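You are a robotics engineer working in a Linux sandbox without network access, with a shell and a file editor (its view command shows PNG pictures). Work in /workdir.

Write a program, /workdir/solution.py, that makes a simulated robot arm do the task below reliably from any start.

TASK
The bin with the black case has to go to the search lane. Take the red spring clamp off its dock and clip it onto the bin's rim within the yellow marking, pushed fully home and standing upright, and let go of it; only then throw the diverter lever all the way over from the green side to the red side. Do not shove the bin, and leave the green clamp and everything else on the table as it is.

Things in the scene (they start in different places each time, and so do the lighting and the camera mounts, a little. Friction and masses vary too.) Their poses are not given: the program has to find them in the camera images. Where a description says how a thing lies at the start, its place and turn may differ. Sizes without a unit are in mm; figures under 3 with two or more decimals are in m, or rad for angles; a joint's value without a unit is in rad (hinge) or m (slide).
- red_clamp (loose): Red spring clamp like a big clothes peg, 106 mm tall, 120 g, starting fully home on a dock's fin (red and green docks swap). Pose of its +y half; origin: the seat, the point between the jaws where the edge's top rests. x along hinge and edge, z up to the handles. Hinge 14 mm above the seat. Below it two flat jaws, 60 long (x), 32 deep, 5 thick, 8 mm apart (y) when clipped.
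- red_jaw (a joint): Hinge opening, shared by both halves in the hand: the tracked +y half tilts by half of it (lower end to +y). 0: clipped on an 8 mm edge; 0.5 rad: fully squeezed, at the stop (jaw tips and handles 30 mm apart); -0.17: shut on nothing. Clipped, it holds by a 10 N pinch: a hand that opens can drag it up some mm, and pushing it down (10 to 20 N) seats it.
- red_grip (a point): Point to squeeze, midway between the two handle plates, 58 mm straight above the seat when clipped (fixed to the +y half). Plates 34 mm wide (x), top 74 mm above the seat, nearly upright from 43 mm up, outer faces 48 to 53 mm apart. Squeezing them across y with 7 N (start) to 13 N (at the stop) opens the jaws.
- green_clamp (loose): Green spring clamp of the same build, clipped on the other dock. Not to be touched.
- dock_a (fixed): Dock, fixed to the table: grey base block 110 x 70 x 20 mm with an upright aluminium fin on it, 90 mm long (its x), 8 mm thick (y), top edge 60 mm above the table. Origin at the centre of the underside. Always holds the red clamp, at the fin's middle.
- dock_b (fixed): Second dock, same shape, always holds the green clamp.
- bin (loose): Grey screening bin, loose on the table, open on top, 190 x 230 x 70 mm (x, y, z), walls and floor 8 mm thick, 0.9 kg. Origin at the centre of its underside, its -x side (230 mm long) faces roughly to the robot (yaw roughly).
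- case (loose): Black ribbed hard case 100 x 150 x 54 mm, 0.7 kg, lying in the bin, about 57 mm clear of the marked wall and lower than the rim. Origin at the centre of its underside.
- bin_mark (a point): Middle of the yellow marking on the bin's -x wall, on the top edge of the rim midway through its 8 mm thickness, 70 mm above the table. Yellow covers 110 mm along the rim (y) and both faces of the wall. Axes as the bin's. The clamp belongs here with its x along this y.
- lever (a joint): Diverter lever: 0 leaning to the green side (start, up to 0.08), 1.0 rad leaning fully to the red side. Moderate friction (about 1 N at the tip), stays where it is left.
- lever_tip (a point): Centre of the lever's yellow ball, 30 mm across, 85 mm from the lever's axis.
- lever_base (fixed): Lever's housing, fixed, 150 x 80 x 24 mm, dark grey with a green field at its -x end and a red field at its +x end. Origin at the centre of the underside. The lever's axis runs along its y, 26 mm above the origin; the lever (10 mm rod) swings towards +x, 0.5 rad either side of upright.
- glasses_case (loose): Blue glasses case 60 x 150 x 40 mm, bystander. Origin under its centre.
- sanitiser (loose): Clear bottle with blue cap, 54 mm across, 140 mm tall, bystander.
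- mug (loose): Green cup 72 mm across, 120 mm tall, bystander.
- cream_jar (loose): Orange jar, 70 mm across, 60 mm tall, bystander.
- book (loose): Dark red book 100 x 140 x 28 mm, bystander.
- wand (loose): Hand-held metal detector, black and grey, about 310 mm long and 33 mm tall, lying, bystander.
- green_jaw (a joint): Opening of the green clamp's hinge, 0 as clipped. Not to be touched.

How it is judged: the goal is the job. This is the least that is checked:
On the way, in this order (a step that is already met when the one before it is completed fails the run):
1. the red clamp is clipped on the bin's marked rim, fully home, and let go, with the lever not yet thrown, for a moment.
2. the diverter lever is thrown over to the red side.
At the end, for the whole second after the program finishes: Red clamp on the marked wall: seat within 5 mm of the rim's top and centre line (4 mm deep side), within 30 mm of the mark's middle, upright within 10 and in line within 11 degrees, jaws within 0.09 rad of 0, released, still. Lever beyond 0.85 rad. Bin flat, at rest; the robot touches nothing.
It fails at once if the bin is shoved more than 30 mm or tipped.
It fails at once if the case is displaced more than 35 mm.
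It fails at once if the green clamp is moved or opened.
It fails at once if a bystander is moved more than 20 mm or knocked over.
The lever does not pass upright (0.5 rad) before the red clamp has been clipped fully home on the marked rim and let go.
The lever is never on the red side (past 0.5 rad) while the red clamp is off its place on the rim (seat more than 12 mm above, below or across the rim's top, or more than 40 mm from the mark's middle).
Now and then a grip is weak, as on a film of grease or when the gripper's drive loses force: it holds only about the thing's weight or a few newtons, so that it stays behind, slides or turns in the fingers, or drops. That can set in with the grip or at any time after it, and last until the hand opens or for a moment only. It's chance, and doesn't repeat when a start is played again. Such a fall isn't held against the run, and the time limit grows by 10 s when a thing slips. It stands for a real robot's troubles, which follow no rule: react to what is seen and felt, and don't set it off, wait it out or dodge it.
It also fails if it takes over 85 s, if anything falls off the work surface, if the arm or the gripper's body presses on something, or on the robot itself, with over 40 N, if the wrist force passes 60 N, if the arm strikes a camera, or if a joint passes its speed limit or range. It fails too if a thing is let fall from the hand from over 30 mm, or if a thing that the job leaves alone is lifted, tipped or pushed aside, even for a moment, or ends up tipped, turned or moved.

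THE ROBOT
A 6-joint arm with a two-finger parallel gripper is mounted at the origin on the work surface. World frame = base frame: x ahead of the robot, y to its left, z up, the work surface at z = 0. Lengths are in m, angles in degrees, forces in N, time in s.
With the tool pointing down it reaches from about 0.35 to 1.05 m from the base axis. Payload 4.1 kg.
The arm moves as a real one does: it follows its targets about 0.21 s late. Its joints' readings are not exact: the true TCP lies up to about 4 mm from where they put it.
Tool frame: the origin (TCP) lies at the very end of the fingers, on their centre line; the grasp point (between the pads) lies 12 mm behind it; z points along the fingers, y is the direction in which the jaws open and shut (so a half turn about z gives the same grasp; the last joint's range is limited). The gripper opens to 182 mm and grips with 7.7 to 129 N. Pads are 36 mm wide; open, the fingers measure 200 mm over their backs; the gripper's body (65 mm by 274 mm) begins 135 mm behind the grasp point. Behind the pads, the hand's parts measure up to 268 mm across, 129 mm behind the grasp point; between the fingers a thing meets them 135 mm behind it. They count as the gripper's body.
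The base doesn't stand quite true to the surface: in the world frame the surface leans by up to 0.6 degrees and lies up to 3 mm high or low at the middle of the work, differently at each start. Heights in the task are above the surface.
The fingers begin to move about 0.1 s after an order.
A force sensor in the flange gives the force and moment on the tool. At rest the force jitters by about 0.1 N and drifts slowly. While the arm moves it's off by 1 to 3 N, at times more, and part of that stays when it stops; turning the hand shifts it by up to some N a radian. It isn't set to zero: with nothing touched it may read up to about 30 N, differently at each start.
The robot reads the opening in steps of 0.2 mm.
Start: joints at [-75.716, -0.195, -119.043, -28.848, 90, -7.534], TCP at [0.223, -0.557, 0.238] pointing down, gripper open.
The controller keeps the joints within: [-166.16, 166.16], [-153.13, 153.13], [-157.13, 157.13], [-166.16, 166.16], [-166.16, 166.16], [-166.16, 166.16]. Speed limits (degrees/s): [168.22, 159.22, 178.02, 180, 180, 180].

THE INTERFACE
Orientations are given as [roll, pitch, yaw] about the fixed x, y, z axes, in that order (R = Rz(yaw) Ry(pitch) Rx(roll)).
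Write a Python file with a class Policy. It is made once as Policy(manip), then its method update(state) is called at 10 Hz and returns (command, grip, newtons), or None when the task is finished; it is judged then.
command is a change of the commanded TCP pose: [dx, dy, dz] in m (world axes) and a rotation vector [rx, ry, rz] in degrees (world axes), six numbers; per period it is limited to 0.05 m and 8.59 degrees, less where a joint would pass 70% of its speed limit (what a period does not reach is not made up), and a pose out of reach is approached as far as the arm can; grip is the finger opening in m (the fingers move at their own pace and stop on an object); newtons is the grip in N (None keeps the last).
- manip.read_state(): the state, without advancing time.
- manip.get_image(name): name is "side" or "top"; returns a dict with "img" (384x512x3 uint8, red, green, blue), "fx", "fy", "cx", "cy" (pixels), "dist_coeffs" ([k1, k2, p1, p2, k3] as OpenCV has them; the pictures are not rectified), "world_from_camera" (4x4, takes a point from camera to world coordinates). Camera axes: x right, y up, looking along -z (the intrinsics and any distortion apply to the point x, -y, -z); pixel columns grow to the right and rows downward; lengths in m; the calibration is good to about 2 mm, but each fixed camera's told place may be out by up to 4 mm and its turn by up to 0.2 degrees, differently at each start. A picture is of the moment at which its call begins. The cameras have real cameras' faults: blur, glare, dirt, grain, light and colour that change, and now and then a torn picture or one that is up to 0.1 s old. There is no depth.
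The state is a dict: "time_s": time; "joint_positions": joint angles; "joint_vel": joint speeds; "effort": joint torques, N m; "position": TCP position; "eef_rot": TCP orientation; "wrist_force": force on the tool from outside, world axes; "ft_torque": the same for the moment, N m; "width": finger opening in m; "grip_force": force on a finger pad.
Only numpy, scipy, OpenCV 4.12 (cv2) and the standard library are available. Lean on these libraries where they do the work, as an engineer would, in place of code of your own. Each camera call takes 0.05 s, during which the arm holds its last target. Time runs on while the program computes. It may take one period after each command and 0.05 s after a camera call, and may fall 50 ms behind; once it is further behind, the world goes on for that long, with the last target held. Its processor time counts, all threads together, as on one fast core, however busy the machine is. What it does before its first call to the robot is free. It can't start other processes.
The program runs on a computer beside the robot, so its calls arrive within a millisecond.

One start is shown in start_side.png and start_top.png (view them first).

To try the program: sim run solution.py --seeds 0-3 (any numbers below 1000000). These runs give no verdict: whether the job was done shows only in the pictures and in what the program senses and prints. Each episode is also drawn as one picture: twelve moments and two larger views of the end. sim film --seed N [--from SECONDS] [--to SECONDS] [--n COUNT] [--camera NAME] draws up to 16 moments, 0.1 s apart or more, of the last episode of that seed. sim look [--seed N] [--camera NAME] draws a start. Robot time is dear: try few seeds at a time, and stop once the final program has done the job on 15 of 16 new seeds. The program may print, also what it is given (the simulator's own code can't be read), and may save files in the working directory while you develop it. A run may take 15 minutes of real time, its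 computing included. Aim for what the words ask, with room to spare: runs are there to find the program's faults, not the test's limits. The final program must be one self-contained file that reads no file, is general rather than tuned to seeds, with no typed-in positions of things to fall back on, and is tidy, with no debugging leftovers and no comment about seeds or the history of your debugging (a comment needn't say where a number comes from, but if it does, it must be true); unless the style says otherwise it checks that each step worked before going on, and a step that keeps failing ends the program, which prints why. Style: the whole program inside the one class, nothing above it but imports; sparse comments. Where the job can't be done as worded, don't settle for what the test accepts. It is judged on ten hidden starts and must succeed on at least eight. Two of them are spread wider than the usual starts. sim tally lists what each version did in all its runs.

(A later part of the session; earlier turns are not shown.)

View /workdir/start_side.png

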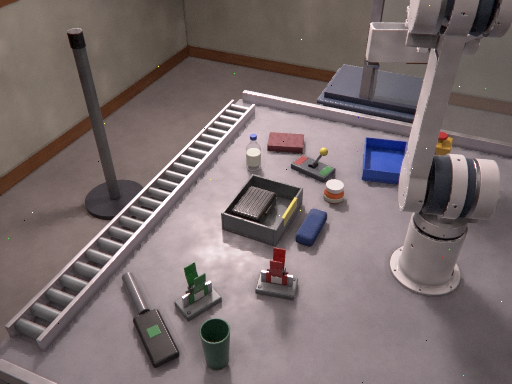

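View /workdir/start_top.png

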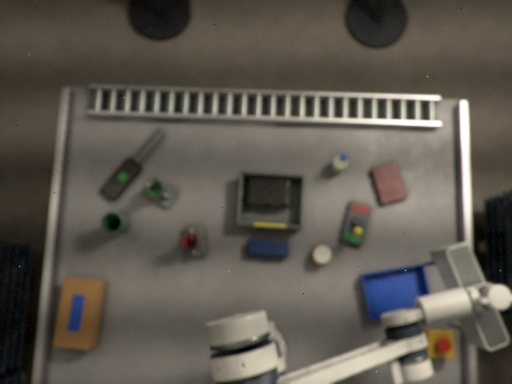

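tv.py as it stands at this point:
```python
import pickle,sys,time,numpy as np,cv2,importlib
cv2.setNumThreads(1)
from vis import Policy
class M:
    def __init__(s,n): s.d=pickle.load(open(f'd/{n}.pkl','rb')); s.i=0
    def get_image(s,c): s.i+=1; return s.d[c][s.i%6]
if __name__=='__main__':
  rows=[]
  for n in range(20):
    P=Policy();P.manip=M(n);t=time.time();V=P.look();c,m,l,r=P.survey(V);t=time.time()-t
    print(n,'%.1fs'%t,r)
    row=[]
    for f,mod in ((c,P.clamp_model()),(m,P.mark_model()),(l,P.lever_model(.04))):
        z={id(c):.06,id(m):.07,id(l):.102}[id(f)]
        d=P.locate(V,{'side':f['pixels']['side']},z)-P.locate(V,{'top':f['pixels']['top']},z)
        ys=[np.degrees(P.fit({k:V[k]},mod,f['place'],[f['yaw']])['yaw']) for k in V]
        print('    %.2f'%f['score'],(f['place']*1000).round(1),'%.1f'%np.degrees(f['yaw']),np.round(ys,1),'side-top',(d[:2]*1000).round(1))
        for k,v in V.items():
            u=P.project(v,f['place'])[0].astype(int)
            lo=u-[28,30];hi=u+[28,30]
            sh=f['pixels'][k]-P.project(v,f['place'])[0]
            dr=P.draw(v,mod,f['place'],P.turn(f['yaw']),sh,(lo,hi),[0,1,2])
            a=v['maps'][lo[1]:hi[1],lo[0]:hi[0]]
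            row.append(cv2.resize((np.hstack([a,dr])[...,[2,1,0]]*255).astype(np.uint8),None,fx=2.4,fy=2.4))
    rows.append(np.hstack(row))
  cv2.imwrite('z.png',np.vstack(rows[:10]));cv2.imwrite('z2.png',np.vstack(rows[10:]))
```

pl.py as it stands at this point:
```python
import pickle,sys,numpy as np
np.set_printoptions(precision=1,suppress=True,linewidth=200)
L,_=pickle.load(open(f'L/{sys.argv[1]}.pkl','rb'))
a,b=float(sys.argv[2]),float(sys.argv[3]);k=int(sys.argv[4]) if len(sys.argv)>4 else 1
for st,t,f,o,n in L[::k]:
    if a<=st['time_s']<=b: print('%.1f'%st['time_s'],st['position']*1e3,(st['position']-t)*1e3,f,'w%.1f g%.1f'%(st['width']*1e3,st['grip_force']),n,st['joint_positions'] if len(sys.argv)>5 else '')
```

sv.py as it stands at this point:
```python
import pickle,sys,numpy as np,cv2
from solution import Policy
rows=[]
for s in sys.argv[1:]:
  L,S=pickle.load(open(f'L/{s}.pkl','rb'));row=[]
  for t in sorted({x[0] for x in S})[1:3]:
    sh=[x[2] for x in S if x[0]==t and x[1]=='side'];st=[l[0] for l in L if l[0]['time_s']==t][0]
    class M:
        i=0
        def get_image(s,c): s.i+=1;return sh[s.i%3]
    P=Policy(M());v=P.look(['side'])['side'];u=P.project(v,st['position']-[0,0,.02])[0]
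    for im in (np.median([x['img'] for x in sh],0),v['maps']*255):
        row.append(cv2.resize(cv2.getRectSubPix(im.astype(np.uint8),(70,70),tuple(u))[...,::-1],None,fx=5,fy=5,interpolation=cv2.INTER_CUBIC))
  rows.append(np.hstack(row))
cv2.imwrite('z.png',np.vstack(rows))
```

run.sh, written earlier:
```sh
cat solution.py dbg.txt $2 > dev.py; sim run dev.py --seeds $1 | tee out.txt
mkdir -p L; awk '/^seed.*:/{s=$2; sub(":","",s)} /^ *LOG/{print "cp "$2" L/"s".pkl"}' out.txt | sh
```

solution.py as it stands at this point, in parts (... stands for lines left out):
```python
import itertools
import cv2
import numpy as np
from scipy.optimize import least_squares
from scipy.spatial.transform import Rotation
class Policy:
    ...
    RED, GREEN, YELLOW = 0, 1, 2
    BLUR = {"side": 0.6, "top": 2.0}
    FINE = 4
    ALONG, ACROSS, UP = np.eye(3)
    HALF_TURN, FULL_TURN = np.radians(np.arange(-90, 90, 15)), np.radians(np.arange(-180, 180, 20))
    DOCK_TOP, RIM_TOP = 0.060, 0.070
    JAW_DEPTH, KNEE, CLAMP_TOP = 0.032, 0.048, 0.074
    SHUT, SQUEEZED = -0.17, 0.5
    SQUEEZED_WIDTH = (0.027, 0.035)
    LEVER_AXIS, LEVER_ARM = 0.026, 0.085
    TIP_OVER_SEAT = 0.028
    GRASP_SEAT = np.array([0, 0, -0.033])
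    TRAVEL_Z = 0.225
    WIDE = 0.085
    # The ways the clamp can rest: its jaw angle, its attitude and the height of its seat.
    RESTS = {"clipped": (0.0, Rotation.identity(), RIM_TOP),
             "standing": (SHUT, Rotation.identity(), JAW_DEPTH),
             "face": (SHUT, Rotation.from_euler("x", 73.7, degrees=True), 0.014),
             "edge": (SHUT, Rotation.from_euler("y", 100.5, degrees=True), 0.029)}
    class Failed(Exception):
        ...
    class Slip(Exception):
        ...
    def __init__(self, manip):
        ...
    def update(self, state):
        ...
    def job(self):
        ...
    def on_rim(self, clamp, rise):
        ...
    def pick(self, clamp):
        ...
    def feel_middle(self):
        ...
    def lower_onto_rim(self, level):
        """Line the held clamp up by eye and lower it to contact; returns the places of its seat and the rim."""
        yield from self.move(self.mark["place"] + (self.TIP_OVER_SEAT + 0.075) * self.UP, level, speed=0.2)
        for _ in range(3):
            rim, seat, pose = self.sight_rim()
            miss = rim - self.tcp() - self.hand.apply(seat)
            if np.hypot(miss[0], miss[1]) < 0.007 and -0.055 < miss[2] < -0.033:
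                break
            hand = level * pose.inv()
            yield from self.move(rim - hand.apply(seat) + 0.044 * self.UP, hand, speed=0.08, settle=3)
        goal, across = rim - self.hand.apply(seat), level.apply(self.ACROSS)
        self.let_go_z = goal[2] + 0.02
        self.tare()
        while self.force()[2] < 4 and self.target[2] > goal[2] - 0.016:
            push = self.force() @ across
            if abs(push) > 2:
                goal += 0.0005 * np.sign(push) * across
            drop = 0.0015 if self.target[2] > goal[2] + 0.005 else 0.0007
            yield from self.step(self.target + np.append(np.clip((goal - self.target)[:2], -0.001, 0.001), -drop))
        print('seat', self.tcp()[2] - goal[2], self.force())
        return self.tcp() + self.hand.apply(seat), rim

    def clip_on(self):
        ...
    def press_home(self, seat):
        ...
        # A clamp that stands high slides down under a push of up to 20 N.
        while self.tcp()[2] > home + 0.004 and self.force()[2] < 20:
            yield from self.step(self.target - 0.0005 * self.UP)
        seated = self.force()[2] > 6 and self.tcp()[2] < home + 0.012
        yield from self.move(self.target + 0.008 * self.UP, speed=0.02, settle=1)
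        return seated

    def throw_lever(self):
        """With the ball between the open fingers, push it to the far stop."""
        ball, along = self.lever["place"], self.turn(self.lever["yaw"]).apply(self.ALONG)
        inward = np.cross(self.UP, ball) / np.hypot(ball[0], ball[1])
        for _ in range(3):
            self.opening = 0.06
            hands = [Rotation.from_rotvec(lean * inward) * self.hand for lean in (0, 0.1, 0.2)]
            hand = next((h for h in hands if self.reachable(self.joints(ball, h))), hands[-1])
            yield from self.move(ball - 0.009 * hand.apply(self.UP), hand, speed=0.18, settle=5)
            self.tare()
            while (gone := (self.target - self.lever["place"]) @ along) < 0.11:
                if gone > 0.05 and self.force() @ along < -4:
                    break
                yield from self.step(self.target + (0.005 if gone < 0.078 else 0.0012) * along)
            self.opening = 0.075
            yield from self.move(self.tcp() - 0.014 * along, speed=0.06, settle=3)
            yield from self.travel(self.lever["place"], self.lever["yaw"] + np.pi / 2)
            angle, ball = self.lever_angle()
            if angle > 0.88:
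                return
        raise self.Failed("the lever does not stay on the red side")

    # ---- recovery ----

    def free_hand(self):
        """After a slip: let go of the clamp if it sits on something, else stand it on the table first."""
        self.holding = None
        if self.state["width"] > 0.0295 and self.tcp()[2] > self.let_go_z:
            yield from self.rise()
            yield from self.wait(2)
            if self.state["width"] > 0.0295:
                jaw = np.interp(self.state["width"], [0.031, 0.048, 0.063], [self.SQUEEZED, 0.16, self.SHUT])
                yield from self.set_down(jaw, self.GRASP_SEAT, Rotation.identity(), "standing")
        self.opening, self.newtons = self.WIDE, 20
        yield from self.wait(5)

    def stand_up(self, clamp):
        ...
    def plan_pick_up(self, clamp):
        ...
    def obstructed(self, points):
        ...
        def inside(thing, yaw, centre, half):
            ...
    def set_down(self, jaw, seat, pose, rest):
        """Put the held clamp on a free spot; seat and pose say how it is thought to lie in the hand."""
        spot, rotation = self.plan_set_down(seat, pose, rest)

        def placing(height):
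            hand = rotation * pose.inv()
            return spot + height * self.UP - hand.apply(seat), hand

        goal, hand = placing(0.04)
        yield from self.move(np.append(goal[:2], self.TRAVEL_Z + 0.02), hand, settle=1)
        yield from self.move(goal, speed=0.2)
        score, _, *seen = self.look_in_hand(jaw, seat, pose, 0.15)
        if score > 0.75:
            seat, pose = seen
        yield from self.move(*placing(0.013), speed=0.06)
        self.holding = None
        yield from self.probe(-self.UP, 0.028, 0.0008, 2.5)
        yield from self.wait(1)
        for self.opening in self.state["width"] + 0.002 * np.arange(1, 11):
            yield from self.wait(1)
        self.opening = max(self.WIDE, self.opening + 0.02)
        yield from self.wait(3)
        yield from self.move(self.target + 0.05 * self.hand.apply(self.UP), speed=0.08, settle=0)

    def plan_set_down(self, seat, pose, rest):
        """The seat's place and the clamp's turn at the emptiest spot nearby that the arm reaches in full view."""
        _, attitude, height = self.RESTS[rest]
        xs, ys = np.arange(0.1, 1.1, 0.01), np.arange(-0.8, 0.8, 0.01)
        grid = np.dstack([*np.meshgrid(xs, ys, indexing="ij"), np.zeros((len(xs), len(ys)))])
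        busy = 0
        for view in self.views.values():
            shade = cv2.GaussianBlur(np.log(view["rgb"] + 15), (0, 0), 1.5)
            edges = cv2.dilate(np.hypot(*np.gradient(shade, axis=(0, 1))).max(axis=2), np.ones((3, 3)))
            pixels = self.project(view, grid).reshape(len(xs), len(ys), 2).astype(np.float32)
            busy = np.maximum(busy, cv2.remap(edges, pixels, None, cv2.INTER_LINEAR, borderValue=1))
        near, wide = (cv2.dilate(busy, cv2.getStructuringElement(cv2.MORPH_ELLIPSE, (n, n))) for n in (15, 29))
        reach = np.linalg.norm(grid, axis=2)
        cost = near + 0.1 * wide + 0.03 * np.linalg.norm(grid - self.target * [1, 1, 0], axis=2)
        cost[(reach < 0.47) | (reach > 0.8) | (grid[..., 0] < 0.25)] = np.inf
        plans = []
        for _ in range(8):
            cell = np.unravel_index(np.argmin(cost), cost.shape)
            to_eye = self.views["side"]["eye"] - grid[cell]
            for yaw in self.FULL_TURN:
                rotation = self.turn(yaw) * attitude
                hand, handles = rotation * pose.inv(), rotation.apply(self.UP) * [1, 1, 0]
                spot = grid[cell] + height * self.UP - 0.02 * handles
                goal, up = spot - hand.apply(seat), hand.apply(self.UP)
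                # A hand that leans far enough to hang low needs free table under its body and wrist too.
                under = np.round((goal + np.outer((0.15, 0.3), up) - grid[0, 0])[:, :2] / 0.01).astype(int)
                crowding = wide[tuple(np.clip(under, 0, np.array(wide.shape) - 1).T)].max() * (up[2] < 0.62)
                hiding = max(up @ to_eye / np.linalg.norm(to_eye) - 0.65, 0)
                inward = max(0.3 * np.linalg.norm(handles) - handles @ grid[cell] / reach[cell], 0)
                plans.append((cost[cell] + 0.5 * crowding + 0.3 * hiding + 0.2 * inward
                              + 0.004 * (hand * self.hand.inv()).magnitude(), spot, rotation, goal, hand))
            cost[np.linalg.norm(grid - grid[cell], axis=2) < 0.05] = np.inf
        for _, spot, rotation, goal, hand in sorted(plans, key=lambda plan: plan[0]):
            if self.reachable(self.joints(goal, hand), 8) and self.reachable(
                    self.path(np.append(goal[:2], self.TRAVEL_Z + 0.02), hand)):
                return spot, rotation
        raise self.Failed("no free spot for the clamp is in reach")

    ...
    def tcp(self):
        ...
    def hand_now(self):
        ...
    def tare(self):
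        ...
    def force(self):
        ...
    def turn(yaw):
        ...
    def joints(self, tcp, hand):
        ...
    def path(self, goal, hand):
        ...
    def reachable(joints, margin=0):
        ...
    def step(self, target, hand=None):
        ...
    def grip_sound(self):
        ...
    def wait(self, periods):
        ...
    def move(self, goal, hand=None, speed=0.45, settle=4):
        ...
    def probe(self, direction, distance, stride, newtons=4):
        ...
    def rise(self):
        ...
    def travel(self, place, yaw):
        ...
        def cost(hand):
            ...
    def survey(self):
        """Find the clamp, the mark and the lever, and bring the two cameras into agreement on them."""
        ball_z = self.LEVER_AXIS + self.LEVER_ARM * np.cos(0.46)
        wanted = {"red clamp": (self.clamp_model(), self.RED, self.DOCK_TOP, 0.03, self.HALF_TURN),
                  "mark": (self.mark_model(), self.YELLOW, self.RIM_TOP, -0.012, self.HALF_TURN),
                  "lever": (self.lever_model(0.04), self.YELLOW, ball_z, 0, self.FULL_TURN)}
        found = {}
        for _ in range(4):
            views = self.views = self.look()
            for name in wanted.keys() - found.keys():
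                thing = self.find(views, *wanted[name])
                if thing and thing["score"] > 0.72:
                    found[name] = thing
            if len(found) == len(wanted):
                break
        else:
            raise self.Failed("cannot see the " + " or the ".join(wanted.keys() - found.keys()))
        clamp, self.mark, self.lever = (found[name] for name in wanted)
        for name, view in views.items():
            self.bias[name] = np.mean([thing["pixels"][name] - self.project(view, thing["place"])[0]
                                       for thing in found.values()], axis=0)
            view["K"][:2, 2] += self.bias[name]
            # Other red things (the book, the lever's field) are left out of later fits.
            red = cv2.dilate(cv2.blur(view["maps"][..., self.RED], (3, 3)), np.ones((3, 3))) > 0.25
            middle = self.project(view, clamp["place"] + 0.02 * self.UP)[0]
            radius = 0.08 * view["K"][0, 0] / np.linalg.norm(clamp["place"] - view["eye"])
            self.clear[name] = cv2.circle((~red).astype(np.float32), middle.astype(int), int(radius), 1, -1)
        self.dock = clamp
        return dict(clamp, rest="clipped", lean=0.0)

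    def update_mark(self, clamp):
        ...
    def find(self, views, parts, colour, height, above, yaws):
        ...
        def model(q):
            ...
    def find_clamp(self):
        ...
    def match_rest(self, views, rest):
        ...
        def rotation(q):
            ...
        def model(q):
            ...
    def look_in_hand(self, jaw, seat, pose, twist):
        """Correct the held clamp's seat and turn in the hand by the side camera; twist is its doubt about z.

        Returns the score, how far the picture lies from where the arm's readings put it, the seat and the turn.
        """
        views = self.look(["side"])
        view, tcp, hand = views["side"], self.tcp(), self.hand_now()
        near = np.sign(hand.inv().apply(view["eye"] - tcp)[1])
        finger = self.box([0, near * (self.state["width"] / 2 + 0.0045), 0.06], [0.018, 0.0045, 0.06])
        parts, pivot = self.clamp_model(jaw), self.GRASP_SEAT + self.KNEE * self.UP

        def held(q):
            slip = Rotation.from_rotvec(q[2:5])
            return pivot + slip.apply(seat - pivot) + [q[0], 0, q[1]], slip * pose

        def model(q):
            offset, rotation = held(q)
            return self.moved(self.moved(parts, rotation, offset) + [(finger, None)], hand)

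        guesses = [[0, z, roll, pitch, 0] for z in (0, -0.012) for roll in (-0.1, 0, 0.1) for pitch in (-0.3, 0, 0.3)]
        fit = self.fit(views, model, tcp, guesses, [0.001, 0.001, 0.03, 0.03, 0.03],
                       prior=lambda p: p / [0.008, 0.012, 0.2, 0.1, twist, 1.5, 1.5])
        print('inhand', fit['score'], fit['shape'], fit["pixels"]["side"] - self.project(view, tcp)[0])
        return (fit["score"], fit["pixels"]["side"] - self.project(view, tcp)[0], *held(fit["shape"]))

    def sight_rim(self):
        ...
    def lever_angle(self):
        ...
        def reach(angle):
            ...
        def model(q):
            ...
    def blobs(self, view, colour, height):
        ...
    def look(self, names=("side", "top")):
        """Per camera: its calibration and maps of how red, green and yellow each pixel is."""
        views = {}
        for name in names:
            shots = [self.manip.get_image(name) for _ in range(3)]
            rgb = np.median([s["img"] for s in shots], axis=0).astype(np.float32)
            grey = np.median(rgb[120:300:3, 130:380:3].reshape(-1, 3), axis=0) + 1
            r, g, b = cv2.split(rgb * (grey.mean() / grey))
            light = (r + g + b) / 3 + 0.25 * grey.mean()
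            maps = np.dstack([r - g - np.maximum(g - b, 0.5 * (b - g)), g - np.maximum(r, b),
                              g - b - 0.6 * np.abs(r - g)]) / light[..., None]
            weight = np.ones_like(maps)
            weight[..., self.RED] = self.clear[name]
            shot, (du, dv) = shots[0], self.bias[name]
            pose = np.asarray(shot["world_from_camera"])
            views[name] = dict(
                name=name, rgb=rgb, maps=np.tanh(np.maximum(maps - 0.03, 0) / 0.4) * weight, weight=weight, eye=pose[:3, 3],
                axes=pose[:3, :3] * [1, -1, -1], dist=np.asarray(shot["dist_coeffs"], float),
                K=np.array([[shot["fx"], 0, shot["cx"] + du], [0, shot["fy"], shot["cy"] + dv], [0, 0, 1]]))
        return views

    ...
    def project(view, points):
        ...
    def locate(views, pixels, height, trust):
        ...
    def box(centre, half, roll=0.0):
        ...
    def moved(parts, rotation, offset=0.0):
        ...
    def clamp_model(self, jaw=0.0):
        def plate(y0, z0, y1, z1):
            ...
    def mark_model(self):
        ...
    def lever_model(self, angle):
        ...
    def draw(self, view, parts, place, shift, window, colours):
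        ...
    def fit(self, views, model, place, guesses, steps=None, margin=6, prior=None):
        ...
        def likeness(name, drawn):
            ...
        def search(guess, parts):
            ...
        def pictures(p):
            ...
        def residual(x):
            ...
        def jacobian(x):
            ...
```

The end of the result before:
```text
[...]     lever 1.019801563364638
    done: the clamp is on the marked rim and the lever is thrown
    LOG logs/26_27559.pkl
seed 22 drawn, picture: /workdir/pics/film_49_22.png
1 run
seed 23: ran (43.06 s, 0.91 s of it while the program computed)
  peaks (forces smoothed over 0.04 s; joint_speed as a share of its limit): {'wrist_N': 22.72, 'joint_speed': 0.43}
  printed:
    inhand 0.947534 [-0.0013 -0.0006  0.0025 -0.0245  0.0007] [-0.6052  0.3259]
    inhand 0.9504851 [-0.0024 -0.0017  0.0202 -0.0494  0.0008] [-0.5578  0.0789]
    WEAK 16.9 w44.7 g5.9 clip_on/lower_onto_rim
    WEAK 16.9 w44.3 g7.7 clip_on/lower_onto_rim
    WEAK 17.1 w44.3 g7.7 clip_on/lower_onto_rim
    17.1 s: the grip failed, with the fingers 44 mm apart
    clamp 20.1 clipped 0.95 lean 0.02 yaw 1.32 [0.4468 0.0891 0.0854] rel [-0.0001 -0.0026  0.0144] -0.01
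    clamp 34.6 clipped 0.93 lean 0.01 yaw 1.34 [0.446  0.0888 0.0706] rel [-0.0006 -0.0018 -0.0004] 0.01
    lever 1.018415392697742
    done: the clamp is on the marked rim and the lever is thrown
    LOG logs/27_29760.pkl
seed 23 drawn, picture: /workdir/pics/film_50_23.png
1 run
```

```bash
cd /workdir; python3 - <<'E'
import re
s=open('solution.py').read()
def R(a,b,n=1):
    global s
    assert s.count(a)==n,a
    s=s.replace(a,b)
def B(a,b,new):
    global s
    i=s.index(a);j=s.index(b,i);s=s[:i]+new+s[j:]
B('    def throw_lever','    # ---- recovery','''    def throw_lever(self):
        """Push the ball to the far stop with the back of the closed fingers."""
        ball, along = self.lever["place"], self.turn(self.lever["yaw"]).apply(self.ALONG)
        tangent = np.cross(self.UP, ball) / np.hypot(ball[0], ball[1])
        self.opening = 0.004
        for _ in range(3):
            start = ball - 0.042 * along - 0.009 * self.UP
            # Close to the base the hand has to lean for the elbow to stay in range.
            hands = [Rotation.from_rotvec(lean * tangent) * self.hand for lean in (0, 0.1, 0.2)]
            hand = next((h for h in hands if self.reachable(self.joints(start, h), 2)), hands[-1])
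            yield from self.move(np.append(start[:2], 0.17), hand, speed=0.2, settle=1)
            yield from self.move(start, speed=0.15, settle=5)
            self.tare()
            while (gone := (self.target - self.lever["place"]) @ along) < 0.075:
                if gone > 0.035 and self.force() @ along < -4.5:
                    break
                yield from self.step(self.target + (0.005 if gone < 0.039 else 0.0012) * along)
            print('push', gone, self.force())
            yield from self.move(self.tcp() - 0.016 * along, speed=0.06, settle=3)
            yield from self.travel(self.lever["place"], self.lever["yaw"] + np.pi / 2)
            angle, ball = self.lever_angle()
            if angle > 0.88:
                return
        raise self.Failed("the lever does not stay on the red side")

''')
R("SQUEEZED_WIDTH = (0.027, 0.035)","SQUEEZED_WIDTH = (0.018, 0.035)")
R('self.state["width"] > 0.0295','self.state["width"] > self.SQUEEZED_WIDTH[0]',2)
R("(self.TIP_OVER_SEAT + 0.075)","(self.TIP_OVER_SEAT + 0.082)")
R("for z in (0, -0.012) for roll in (-0.1, 0, 0.1) for pitch in (-0.3, 0, 0.3)]","for z in (0, -0.014, -0.028) for roll in (-0.1, 0, 0.1)\n                   for pitch in (-0.3, 0, 0.3)]")
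R('''        yield from self.move(goal, speed=0.2)
        score''','''        if self.state["width"] < self.SQUEEZED_WIDTH[0]:
            return
        yield from self.move(goal, speed=0.2)
        score''')
R("0.03 * np.linalg.norm(grid - self.target","0.05 * np.linalg.norm(grid - self.target")
R('''        cost[(reach < 0.47) | (reach > 0.8) | (grid[..., 0] < 0.25)] = np.inf
''','''        hidden = grid[..., 1] < self.lever["place"][1] + 0.08
        cost[(reach < 0.47) | (reach > 0.8) | (grid[..., 0] < 0.25) | hidden] = np.inf
''')
R('thing["score"] > 0.72','thing["score"] > 0.65')
B('            weight = np.ones_like','            shot, (du','''            maps = np.tanh(np.maximum(maps - 0.03, 0) / 0.4)
            # Where one colour shows, it may be hiding another.
            weight = np.ones_like(maps)
            weight[..., self.RED] = self.clear[name] * (maps[..., self.GREEN] < 0.25)
            weight[..., self.YELLOW] = maps[..., :2].max(axis=2) < 0.45
''')
R("maps=np.tanh(np.maximum(maps - 0.03, 0) / 0.4) * weight","maps=maps * weight")
open('solution.py','w').write(s)
E
cat > st.py <<'E'
from solution import *
from tv import M
np.set_printoptions(precision=1,suppress=True)
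for n in range(20):
    P=Policy(M(n));c=P.survey()
    print(n,*['%.2f %s %.1f |'%(x['score'],x['place']*1e3,np.degrees(x['yaw'])) for x in (c,P.mark,P.lever)])
E
export OMP_NUM_THREADS=1 OPENBLAS_NUM_THREADS=1; python3 st.py; sh run.sh 24-27 | grep -v "\[('"
```

```text
0 0.97 [328.8 302.9  60.2] -10.6 | 0.98 [526.  -20.5  69.3] 75.8 | 0.98 [ 401.  -415.7  101.4] 5.3 |
1 0.96 [452.1 360.1  61.7] 73.3 | 0.95 [483.7 -98.9  72.9] -75.2 | 0.91 [ 541.8 -375.9  103.4] -28.3 |
2 0.96 [393.4 210.8  59.7] -26.7 | 0.97 [522.7 -15.6  70.2] -90.1 | 0.87 [ 464.9 -267.9  101.3] 0.4 |
3 0.96 [665.8 248.4  60.1] 35.5 | 0.98 [451.1   5.9  69.9] 49.3 | 0.98 [ 370.4 -235.8  102. ] -10.6 |
4 0.96 [550.6 279.6  60.7] -12.4 | 0.93 [498.1  39.   71.9] -91.0 | 0.92 [ 548.5 -251.4  102.8] 1.5 |
5 0.96 [605.7 363.4  59.9] 8.1 | 0.99 [454.   73.5  70. ] 79.2 | 0.83 [ 517.  -341.2  101. ] 15.7 |
6 0.98 [404.1 296.3  60.2] 33.6 | 0.97 [502.3  23.9  71.6] -83.2 | 0.88 [ 471.1 -343.1  102.7] -7.9 |
7 0.94 [608.7 386.   60.6] -11.8 | 0.97 [581.1 -38.9  70.6] -87.5 | 0.98 [ 348.8 -237.6  101.6] -2.8 |
8 0.97 [381.3 291.9  60.6] 42.2 | 0.95 [424.4  31.   74.1] -76.0 | 0.98 [ 363.3 -277.9  102.9] 15.2 |
9 0.95 [515.1 416.9  57.7] 53.7 | 0.97 [561.6 -12.9  69.1] -82.3 | 0.88 [ 584.4 -331.8   99.7] 38.6 |
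10 0.96 [457.6 271.5  59.3] -14.1 | 0.98 [541.5 -31.4  69.5] 80.0 | 0.86 [ 520.2 -383.2  100.9] 11.3 |
11 0.95 [396.  204.8  59.4] -8.4 | 0.94 [481.3  10.8  71.5] -79.5 | 0.96 [ 400.4 -321.9  102. ] 17.5 |
12 0.96 [619.7 342.4  60.6] -2.2 | 0.95 [510.8  25.   72.5] -59.1 | 0.97 [ 382.2 -360.7  103.7] 0.6 |
13 0.96 [448.1 330.1  61.1] 7.6 | 0.98 [585.8 151.4  70.4] 68.0 | 0.85 [ 584.  -360.2  102.5] 13.4 |
14 0.95 [539.9 323.4  60.8] 51.2 | 0.99 [579.8  20.7  71.3] 61.6 | 0.91 [ 525.6 -260.7  103.2] -18.6 |
15 0.96 [500.3 433.3  60.4] -6.6 | 0.98 [430.4 -22.4  70.1] 72.1 | 0.98 [ 394.8 -392.1  101.1] -28.8 |
16 0.95 [499.1 226.4  60.7] -5.1 | 0.98 [ 536.1 -108.4   71.6] -95.7 | 0.89 [ 524.7 -351.6  103. ] -5.1 |
17 0.97 [382.7 248.2  61.8] 20.5 | 0.98 [543.4 -72.9  72. ] 57.2 | 0.87 [ 547.5 -372.7  104.1] 2.2 |
18 0.96 [616.7 309.9  60. ] 0.1 | 0.97 [469.6  63.3  70.3] -90.9 | 0.90 [ 442.  -365.5  101.6] 16.6 |
19 0.95 [481.2 233.6  60.4] -34.0 | 0.99 [552.  140.2  70.5] 66.5 | 0.96 [ 475.2 -245.6  101.9] 6.3 |
seed 24: ran (38.53 s, 0.88 s of it while the program computed)
  peaks (forces smoothed over 0.04 s; joint_speed as a share of its limit): {'wrist_N': 30.75, 'joint_speed': 0.34}
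  printed:
    inhand 0.9397042 [-0.003  -0.0037 -0.0291  0.0199  0.    ] [-0.4995 -0.0004]
    inhand 0.946977 [ 0.0009 -0.0096 -0.0246  0.0021 -0.0011] [-0.4305 -0.5125]
    seat -0.013930042155608752 [-2.3882 -0.0656  8.7026]
    clamp 29.2 clipped 0.93 lean 0.05 yaw -1.28 [ 0.4721 -0.0838  0.067 ] rel [-0.0049  0.0015 -0.0083] 0.05
    push 0.05499999999999999 [-13.8752  -2.5828   5.1731]
    lever 0.9993251558924189
    done: the clamp is on the marked rim and the lever is thrown
    LOG logs/31_31980.pkl
seed 25: ran (36.3 s, 0.55 s of it while the program computed)
  peaks (forces smoothed over 0.04 s; joint_speed as a share of its limit): {'wrist_N': 32.1, 'joint_speed': 0.39}
  printed:
    inhand 0.95943075 [-0.0015 -0.0005  0.0143 -0.0077  0.0004] [0.3327 0.1515]
    inhand 0.9492514 [-0.001  -0.0004  0.0141 -0.008   0.0006] [0.193  0.1654]
    seat -3.994624561491633e-05 [-1.3477  0.5445  7.691 ]
    clamp 27.1 clipped 0.92 lean 0.03 yaw -1.56 [0.5333 0.036  0.0713] rel [0.0006 0.0005 0.    ] -0.02
    push 0.05860000000000117 [-11.2044   4.5761   6.6317]
    lever 1.0289139967384526
    done: the clamp is on the marked rim and the lever is thrown
    LOG logs/29_31983.pkl
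seed 26: ran (35.35 s, 0.4 s of it while the program computed)
  peaks (forces smoothed over 0.04 s; joint_speed as a share of its limit): {'wrist_N': 34.55, 'joint_speed': 0.47}
  printed:
    inhand 0.9823112 [-0.0008 -0.0051 -0.0226  0.023  -0.0001] [-0.4038 -0.2733]
    inhand 0.94744 [-0.0008 -0.004  -0.0653  0.0588  0.0002] [-0.396 -0.409]
    seat -0.0021028030205378634 [-3.87    2.8521 19.0746]
    clamp 26.3 clipped 0.94 lean 0.01 yaw 1.27 [ 0.443  -0.0505  0.0696] rel [ 0.0027  0.0004 -0.0007] -0.02
    push 0.05619999999999965 [-13.4383   0.752    7.3601]
    lever 1.0102654506577553
    done: the clamp is on the marked rim and the lever is thrown
    LOG logs/28_31985.pkl
seed 27: ran (36.82 s, 0.57 s of it while the program computed)
  peaks (forces smoothed over 0.04 s; joint_speed as a share of its limit): {'wrist_N': 16.65, 'joint_speed': 0.37}
  printed:
    inhand 0.9446701 [-0.0007  0.0004  0.0093 -0.0033  0.0005] [-0.0594 -0.1597]
    inhand 0.932877 [-0.0044  0.0039  0.0077 -0.0182  0.001 ] [ 0.1974 -0.1607]
    seat 0.003379179247916933 [-2.451  -0.6427  9.0828]
    clamp 27.6 clipped 0.91 lean 0.01 yaw -1.44 [0.5319 0.0689 0.0706] rel [ 0.0053 -0.0009 -0.0004] -0.01
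    push 0.05740000000000041 [-10.5545  -6.5698   1.1149]
    lever 1.008562300706388
    done: the clamp is on the marked rim and the lever is thrown
    LOG logs/30_31984.pkl
seed 24 drawn, picture: /workdir/pics/film_54_24.png
seed 25 drawn, picture: /workdir/pics/film_54_25.png
seed 26 drawn, picture: /workdir/pics/film_54_26.png
seed 27 drawn, picture: /workdir/pics/film_54_27.png
4 run
```

```bash
cd /workdir; for s in 24 25 26; do python3 - <<E
import pickle,numpy as np
L,_=pickle.load(open('L/$s.pkl','rb'))
k=[i for i,l in enumerate(L) if l[4].split('/')[0] in('press_home','throw_lever') or l[4] in('clip_on','clip_on/lower_onto_rim')]
for nm in ('clip_on','press_home','throw_lever'):
    i=max([i for i in k if L[i][4].startswith(nm) and 'travel' not in L[i][4] and i>2 and np.linalg.norm(L[i][2]-L[i-1][2])<15],key=lambda i:np.linalg.norm(L[i][2]));print($s,nm,L[i][0]['time_s'],L[i][2].round(1),L[i][4])
E
done; python3 pl.py 26 16 24.5; python3 sv.py 24 26 27
```

View /workdir/z.png

```text
24 clip_on 20.45 [-0.4 -2.6 11.7] clip_on
24 press_home 26.65 [ 3.1 -8.2 14.9] press_home/wait
24 throw_lever 35.075 [ -4.7 -25.6  16.6] throw_lever/move
25 clip_on 18.35 [-1.5 -2.1 11.9] clip_on
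25 press_home 24.35 [-0.6 -6.6 11.7] press_home/move
25 throw_lever 32.85 [ -1.5 -26.4  18.6] throw_lever/move
26 clip_on 18.1417 [ 1.6  5.3 20.9] clip_on
26 press_home 24.1417 [ 0.8  9.7 21. ] press_home/move
26 throw_lever 31.9 [ 3.4 27.9 21. ] throw_lever/move
16.0 [439.2 -49.7 124.7] [ 0.1 -0.4  5.3] [ 0.3 -0.1  0.5] w30.9 g39.9 clip_on/lower_onto_rim 
16.1 [439.2 -49.7 123.2] [ 0.1 -0.4  5.3] [-0.  -0.   0.5] w30.9 g39.9 clip_on/lower_onto_rim 
16.2 [439.2 -49.7 121.7] [ 0.1 -0.4  5.3] [-0.2 -0.2  0.8] w30.9 g39.9 clip_on/lower_onto_rim 
16.3 [439.2 -49.7 120.2] [ 0.1 -0.4  5.3] [ 0.2 -0.2  0.7] w30.9 g39.9 clip_on/lower_onto_rim 
16.4 [439.2 -49.7 118.7] [ 0.1 -0.4  5.3] [ 0.6 -0.2  0.7] w30.9 g39.9 clip_on/lower_onto_rim 
16.5 [439.2 -49.7 117.2] [ 0.1 -0.4  5.3] [-0.2  0.3  0.6] w30.9 g39.9 clip_on/lower_onto_rim 
16.6 [439.2 -49.7 115.7] [ 0.1 -0.4  4.5] [0.1 0.3 0.8] w30.9 g39.9 clip_on/lower_onto_rim 
16.7 [439.1 -49.7 114.2] [ 0.1 -0.4  3.7] [-0.3  0.2  0.2] w30.9 g39.9 clip_on/lower_onto_rim 
16.8 [439.1 -49.7 112.9] [ 0.  -0.4  3.1] [-0.1  0.1  0.4] w30.9 g39.9 clip_on/lower_onto_rim 
16.9 [439.2 -49.7 112.1] [ 0.2 -0.4  3. ] [-0.2 -0.1  0.9] w30.9 g39.9 clip_on/lower_onto_rim 
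17.0 [439.3 -49.8 111.5] [ 0.3 -0.5  3. ] [-0.2 -0.5  1.3] w30.9 g39.9 clip_on/lower_onto_rim 
17.1 [439.4 -49.8 110.8] [ 0.3 -0.5  3.1] [-0.1 -1.2  1.2] w30.9 g39.9 clip_on/lower_onto_rim 
17.2 [439.4 -49.8 110.2] [ 0.4 -0.5  3.1] [-0.2 -1.4  1.4] w30.9 g39.9 clip_on/lower_onto_rim 
17.3 [439.5 -49.8 109.5] [ 0.  -0.4  3.2] [-0.4 -2.2  1.6] w30.9 g39.9 clip_on/lower_onto_rim 
17.4 [439.6 -49.9 108.9] [-0.4 -0.3  3.2] [-0.3 -2.8  2. ] w30.9 g39.9 clip_on/lower_onto_rim 
17.5 [439.7 -49.9 108.2] [-0.7 -0.2  3.2] [-0.2 -2.8  2. ] w30.9 g39.9 clip_on/lower_onto_rim 
17.6 [440.  -50.  107.4] [-1.  -0.1  3.1] [-0.2 -2.7  1.8] w30.9 g39.9 clip_on/lower_onto_rim 
17.7 [440.2 -50.1 106.5] [-1.2 -0.1  2.9] [-0.5 -2.6  2. ] w30.9 g39.9 clip_on/lower_onto_rim 
17.8 [440.5 -50.1 105.6] [-1.  -0.1  2.8] [ 0.4 -1.5  3.7] w30.9 g39.9 clip_on/lower_onto_rim 
17.9 [441.1 -50.3 105.1] [-0.3 -0.3  2.3] [ 2.1  4.9 18.9] w30.9 g39.9 clip_on 
18.0 [441.8 -50.4 104.8] [ 0.3 -0.4  1.9] [ 1.4  4.  19.5] w32.1 g19.9 clip_on 
18.1 [442.  -50.5 104.4] [ 0.6 -0.5  1.6] [ 1.6  5.3 20.9] w33.6 g20.0 clip_on 
18.2 [441.9 -50.4 104. ] [ 0.4 -0.4  1.2] [ 0.9  3.1 16. ] w35.2 g18.7 clip_on 
18.3 [441.7 -50.4 103.7] [ 0.3 -0.4  0.9] [ 0.3 -2.2  5.6] w37.1 g14.2 clip_on 
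18.4 [441.6 -50.3 103.5] [ 0.2 -0.4  1.3] [-0.4 -3.5  0.2] w39.0 g12.1 clip_on 
18.5 [441.5 -50.3 103.4] [ 0.1 -0.3  1.8] [-0.  -3.5 -0.3] w40.9 g11.0 clip_on 
18.6 [441.5 -50.3 103.2] [ 0.1 -0.3  2.3] [-0.1 -2.7 -0.6] w42.8 g9.5 clip_on 
18.7 [441.9 -50.4 103. ] [ 0.4 -0.4  2.7] [-0.3 -2.   1.1] w45.0 g7.4 clip_on 
18.8 [441.7 -50.4 102.4] [ 0.3 -0.4  2.4] [ 0.4 -3.8  1.7] w46.9 g6.2 clip_on 
18.9 [441.4 -50.3 101.5] [-0.  -0.3  1.6] [ 0.5 -2.   2.2] w48.8 g4.7 clip_on/wait 
19.0 [441.4 -50.3 101. ] [-0.  -0.3  1.1] [ 0.6 -0.8  3.5] w50.9 g3.9 clip_on/wait 
19.1 [441.  -50.1 100.4] [-0.4 -0.2  0.4] [-0.1  0.   1.3] w66.4 g0.0 clip_on/wait 
19.2 [441.1 -50.2 100.3] [-0.3 -0.2  0.4] [ 0.1 -0.1  1.5] w82.3 g0.0 clip_on/wait 
19.3 [441.2 -50.2 100.4] [-0.3 -0.1 -2.7] [0.  0.2 1.8] w84.7 g0.0 clip_on/move 
19.4 [441.2 -50.2 100.4] [ -0.4   0.3 -10.8] [0.2 0.4 1.6] w85.0 g0.0 clip_on/move 
19.5 [441.2 -50.2 100.5] [ -0.5   0.9 -22.3] [-0.2  0.4  0.7] w85.0 g0.0 clip_on/move 
19.6 [438.8 -49.5 101.5] [ -3.2   2.3 -34.6] [ 0.5 -0.4  0.7] w85.0 g0.0 clip_on/move 
19.7 [436.3 -48.3 107.2] [ -5.9   4.2 -42.2] [-0.1  0.7 -0.8] w85.0 g0.0 clip_on/move 
19.8 [438.1 -48.3 119.2] [ -4.3   4.7 -41.8] [-0.5 -1.1  1. ] w85.0 g0.0 clip_on/move 
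19.9 [439.2 -49.3 132.1] [ -3.3   4.2 -37. ] [ 0.2 -0.8  0.5] w85.0 g0.0 clip_on/move 
20.0 [439.9 -50.  144.7] [ -2.7   3.6 -27.5] [-0.2 -0.3  1.4] w85.0 g0.0 clip_on/move 
20.1 [440.6 -50.7 155.9] [ -2.    3.  -16.3] [ 0.7 -0.2  1.6] w85.0 g0.0 clip_on/move/wait 
20.2 [441.1 -51.7 164.2] [-1.5  1.9 -8. ] [-0.  -0.4  2.2] w85.0 g0.0 clip_on/move/wait 
20.3 [442.  -52.7 169.3] [-0.6  0.9 -2.9] [-0.1  0.2  1.3] w85.0 g0.0 clip_on/move/wait 
20.4 [442.2 -53.2 170.9] [-0.4  0.4  1.7] [-0.1  0.2  1.2] w85.0 g0.0 press_home/move 
20.5 [442.1 -53.5 171.4] [-0.5  0.1  8.7] [0.2 0.3 1.1] w85.0 g0.0 press_home/move 
20.6 [442.1 -53.7 171.4] [-0.5 -0.1 15.2] [0.1 0.1 0.8] w69.5 g0.0 press_home/move 
20.7 [444.2 -54.4 172. ] [ 1.7 -0.8 18.8] [0.2 0.4 0.7] w47.4 g0.0 press_home/move 
20.8 [447.5 -55.5 169.8] [ 5.  -1.9 16.6] [-0.4 -1.   3. ] w41.9 g0.0 press_home/move/wait 
20.9 [445.1 -54.8 161.5] [ 2.5 -1.2  8.3] [-0.7 -0.1  1.6] w41.2 g0.0 press_home/move/wait 
21.0 [442.9 -54.1 155.8] [ 0.3 -0.5  2.6] [ 0.3 -0.   1. ] w40.9 g0.0 press_home/move/wait 
21.1 [442.7 -54.1 154.5] [ 0.1 -0.5  1.3] [ 0.5 -0.   1.6] w40.9 g0.0 press_home/move/wait 
21.2 [443.1 -54.2 154.6] [ 0.5 -0.6  2.1] [0. 0. 0.] w40.9 g0.0 press_home 
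21.3 [443.1 -54.2 154.6] [ 0.5 -0.6  2.8] [-0.1  0.2  0.1] w40.9 g0.0 press_home 
21.4 [443.1 -54.2 154.3] [ 0.5 -0.6  3.2] [-0.1  0.   0.3] w40.9 g0.0 press_home 
21.5 [442.9 -54.2 153.5] [ 0.3 -0.6  3.1] [-0.3 -0.2 -0. ] w40.9 g0.0 press_home 
21.6 [442.7 -54.1 152.6] [ 0.2 -0.5  2.9] [-0.  -0.3 -0.2] w40.9 g0.0 press_home 
21.7 [442.7 -54.1 151.8] [ 0.1 -0.5  2.8] [-0.2 -0.2 -0.3] w40.9 g0.0 press_home 
21.8 [442.7 -54.1 151.1] [ 0.1 -0.5  2.8] [ 0.1 -0.2 -0.1] w40.9 g0.0 press_home 
21.9 [442.7 -54.1 150.4] [ 0.1 -0.5  2.9] [ 0.1 -0.1  0.3] w40.9 g0.0 press_home 
22.0 [442.7 -54.1 149.7] [ 0.1 -0.5  2.9] [-0.3 -0.3  0.3] w40.9 g0.0 press_home 
22.1 [442.7 -54.1 149.1] [ 0.1 -0.5  2.9] [-0.4 -0.3  0.2] w40.9 g0.0 press_home 
22.2 [442.7 -54.1 148.4] [ 0.1 -0.5  2.9] [-0.2  0.1  0.3] w40.9 g0.0 press_home 
22.3 [442.7 -54.1 147.7] [ 0.1 -0.5  2.9] [ 0.  -0.3  0. ] w40.9 g0.0 press_home 
22.4 [442.7 -54.1 147. ] [ 0.1 -0.5  2.9] [0.1 0.1 0.2] w40.9 g0.0 press_home 
22.5 [442.7 -54.1 146.3] [ 0.1 -0.5  2.9] [-0.2 -0.   0.1] w40.9 g0.0 press_home 
22.6 [442.7 -54.1 145.6] [ 0.1 -0.5  2.9] [-0.3 -0.  -0. ] w40.9 g0.0 press_home 
22.7 [442.7 -54.1 144.9] [ 0.1 -0.5  2.9] [-0.6 -0.2  0.3] w40.9 g0.0 press_home 
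22.8 [442.7 -54.1 144.2] [ 0.1 -0.5  2.9] [-0.3  0.1  0.5] w40.9 g0.0 press_home 
22.9 [442.7 -54.1 143.5] [ 0.1 -0.5  2.9] [-0.4 -0.2  0.2] w40.9 g0.0 press_home 
23.0 [442.7 -54.1 142.8] [ 0.1 -0.5  2.9] [ 0.  -0.   0.1] w40.9 g0.0 press_home 
23.1 [442.8 -54.1 142.1] [ 0.2 -0.5  2.2] [-0.7  1.1  4. ] w40.9 g1.7 press_home/wait 
23.2 [442.8 -54.1 141.5] [ 0.2 -0.5  1.6] [-0.6  2.   3.6] w40.9 g1.8 press_home/wait 
23.3 [442.8 -54.1 141. ] [ 0.2 -0.5  1.4] [-0.7  1.2  3.5] w40.9 g1.7 press_home 
23.4 [442.8 -54.1 140.9] [ 0.3 -0.5  1.6] [-0.3  3.5  6.9] w40.9 g3.5 press_home 
23.5 [442.9 -54.2 140.9] [ 0.4 -0.6  1.9] [0.1 5.2 9.7] w40.9 g4.9 press_home 
23.6 [443.2 -54.2 140.9] [ 0.6 -0.6  1.9] [ 0.3  6.5 13.8] w41.2 g7.1 press_home/wait 
23.7 [443.5 -54.3 141. ] [ 1.  -0.7  2. ] [ 0.5  8.2 17.9] w41.2 g9.2 press_home/wait 
23.8 [443.8 -54.4 141. ] [ 1.2 -0.8  2. ] [ 0.5  9.2 20.2] w41.2 g10.4 press_home/wait 
23.9 [443.9 -54.4 141.1] [ 1.3 -0.8  2.1] [ 0.6  9.4 20.7] w41.2 g10.7 press_home/wait 
24.0 [443.9 -54.5 141.1] [ 1.3 -0.8  1.6] [ 0.6  9.7 20.8] w41.2 g10.7 press_home/move 
24.1 [443.9 -54.5 141.1] [ 1.3 -0.8  0.5] [ 0.8  9.7 21. ] w41.2 g10.7 press_home/move 
24.2 [443.9 -54.5 141.1] [ 1.3 -0.8 -1.1] [ 0.6  9.5 21. ] w41.2 g10.7 press_home/move 
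24.3 [443.9 -54.5 141.1] [ 1.3 -0.8 -2.8] [ 0.6  9.6 20.9] w41.2 g10.7 press_home/move 
24.4 [443.9 -54.5 141.1] [ 1.3 -0.8 -4.3] [ 0.7  9.5 21. ] w41.2 g10.7 press_home/move
```

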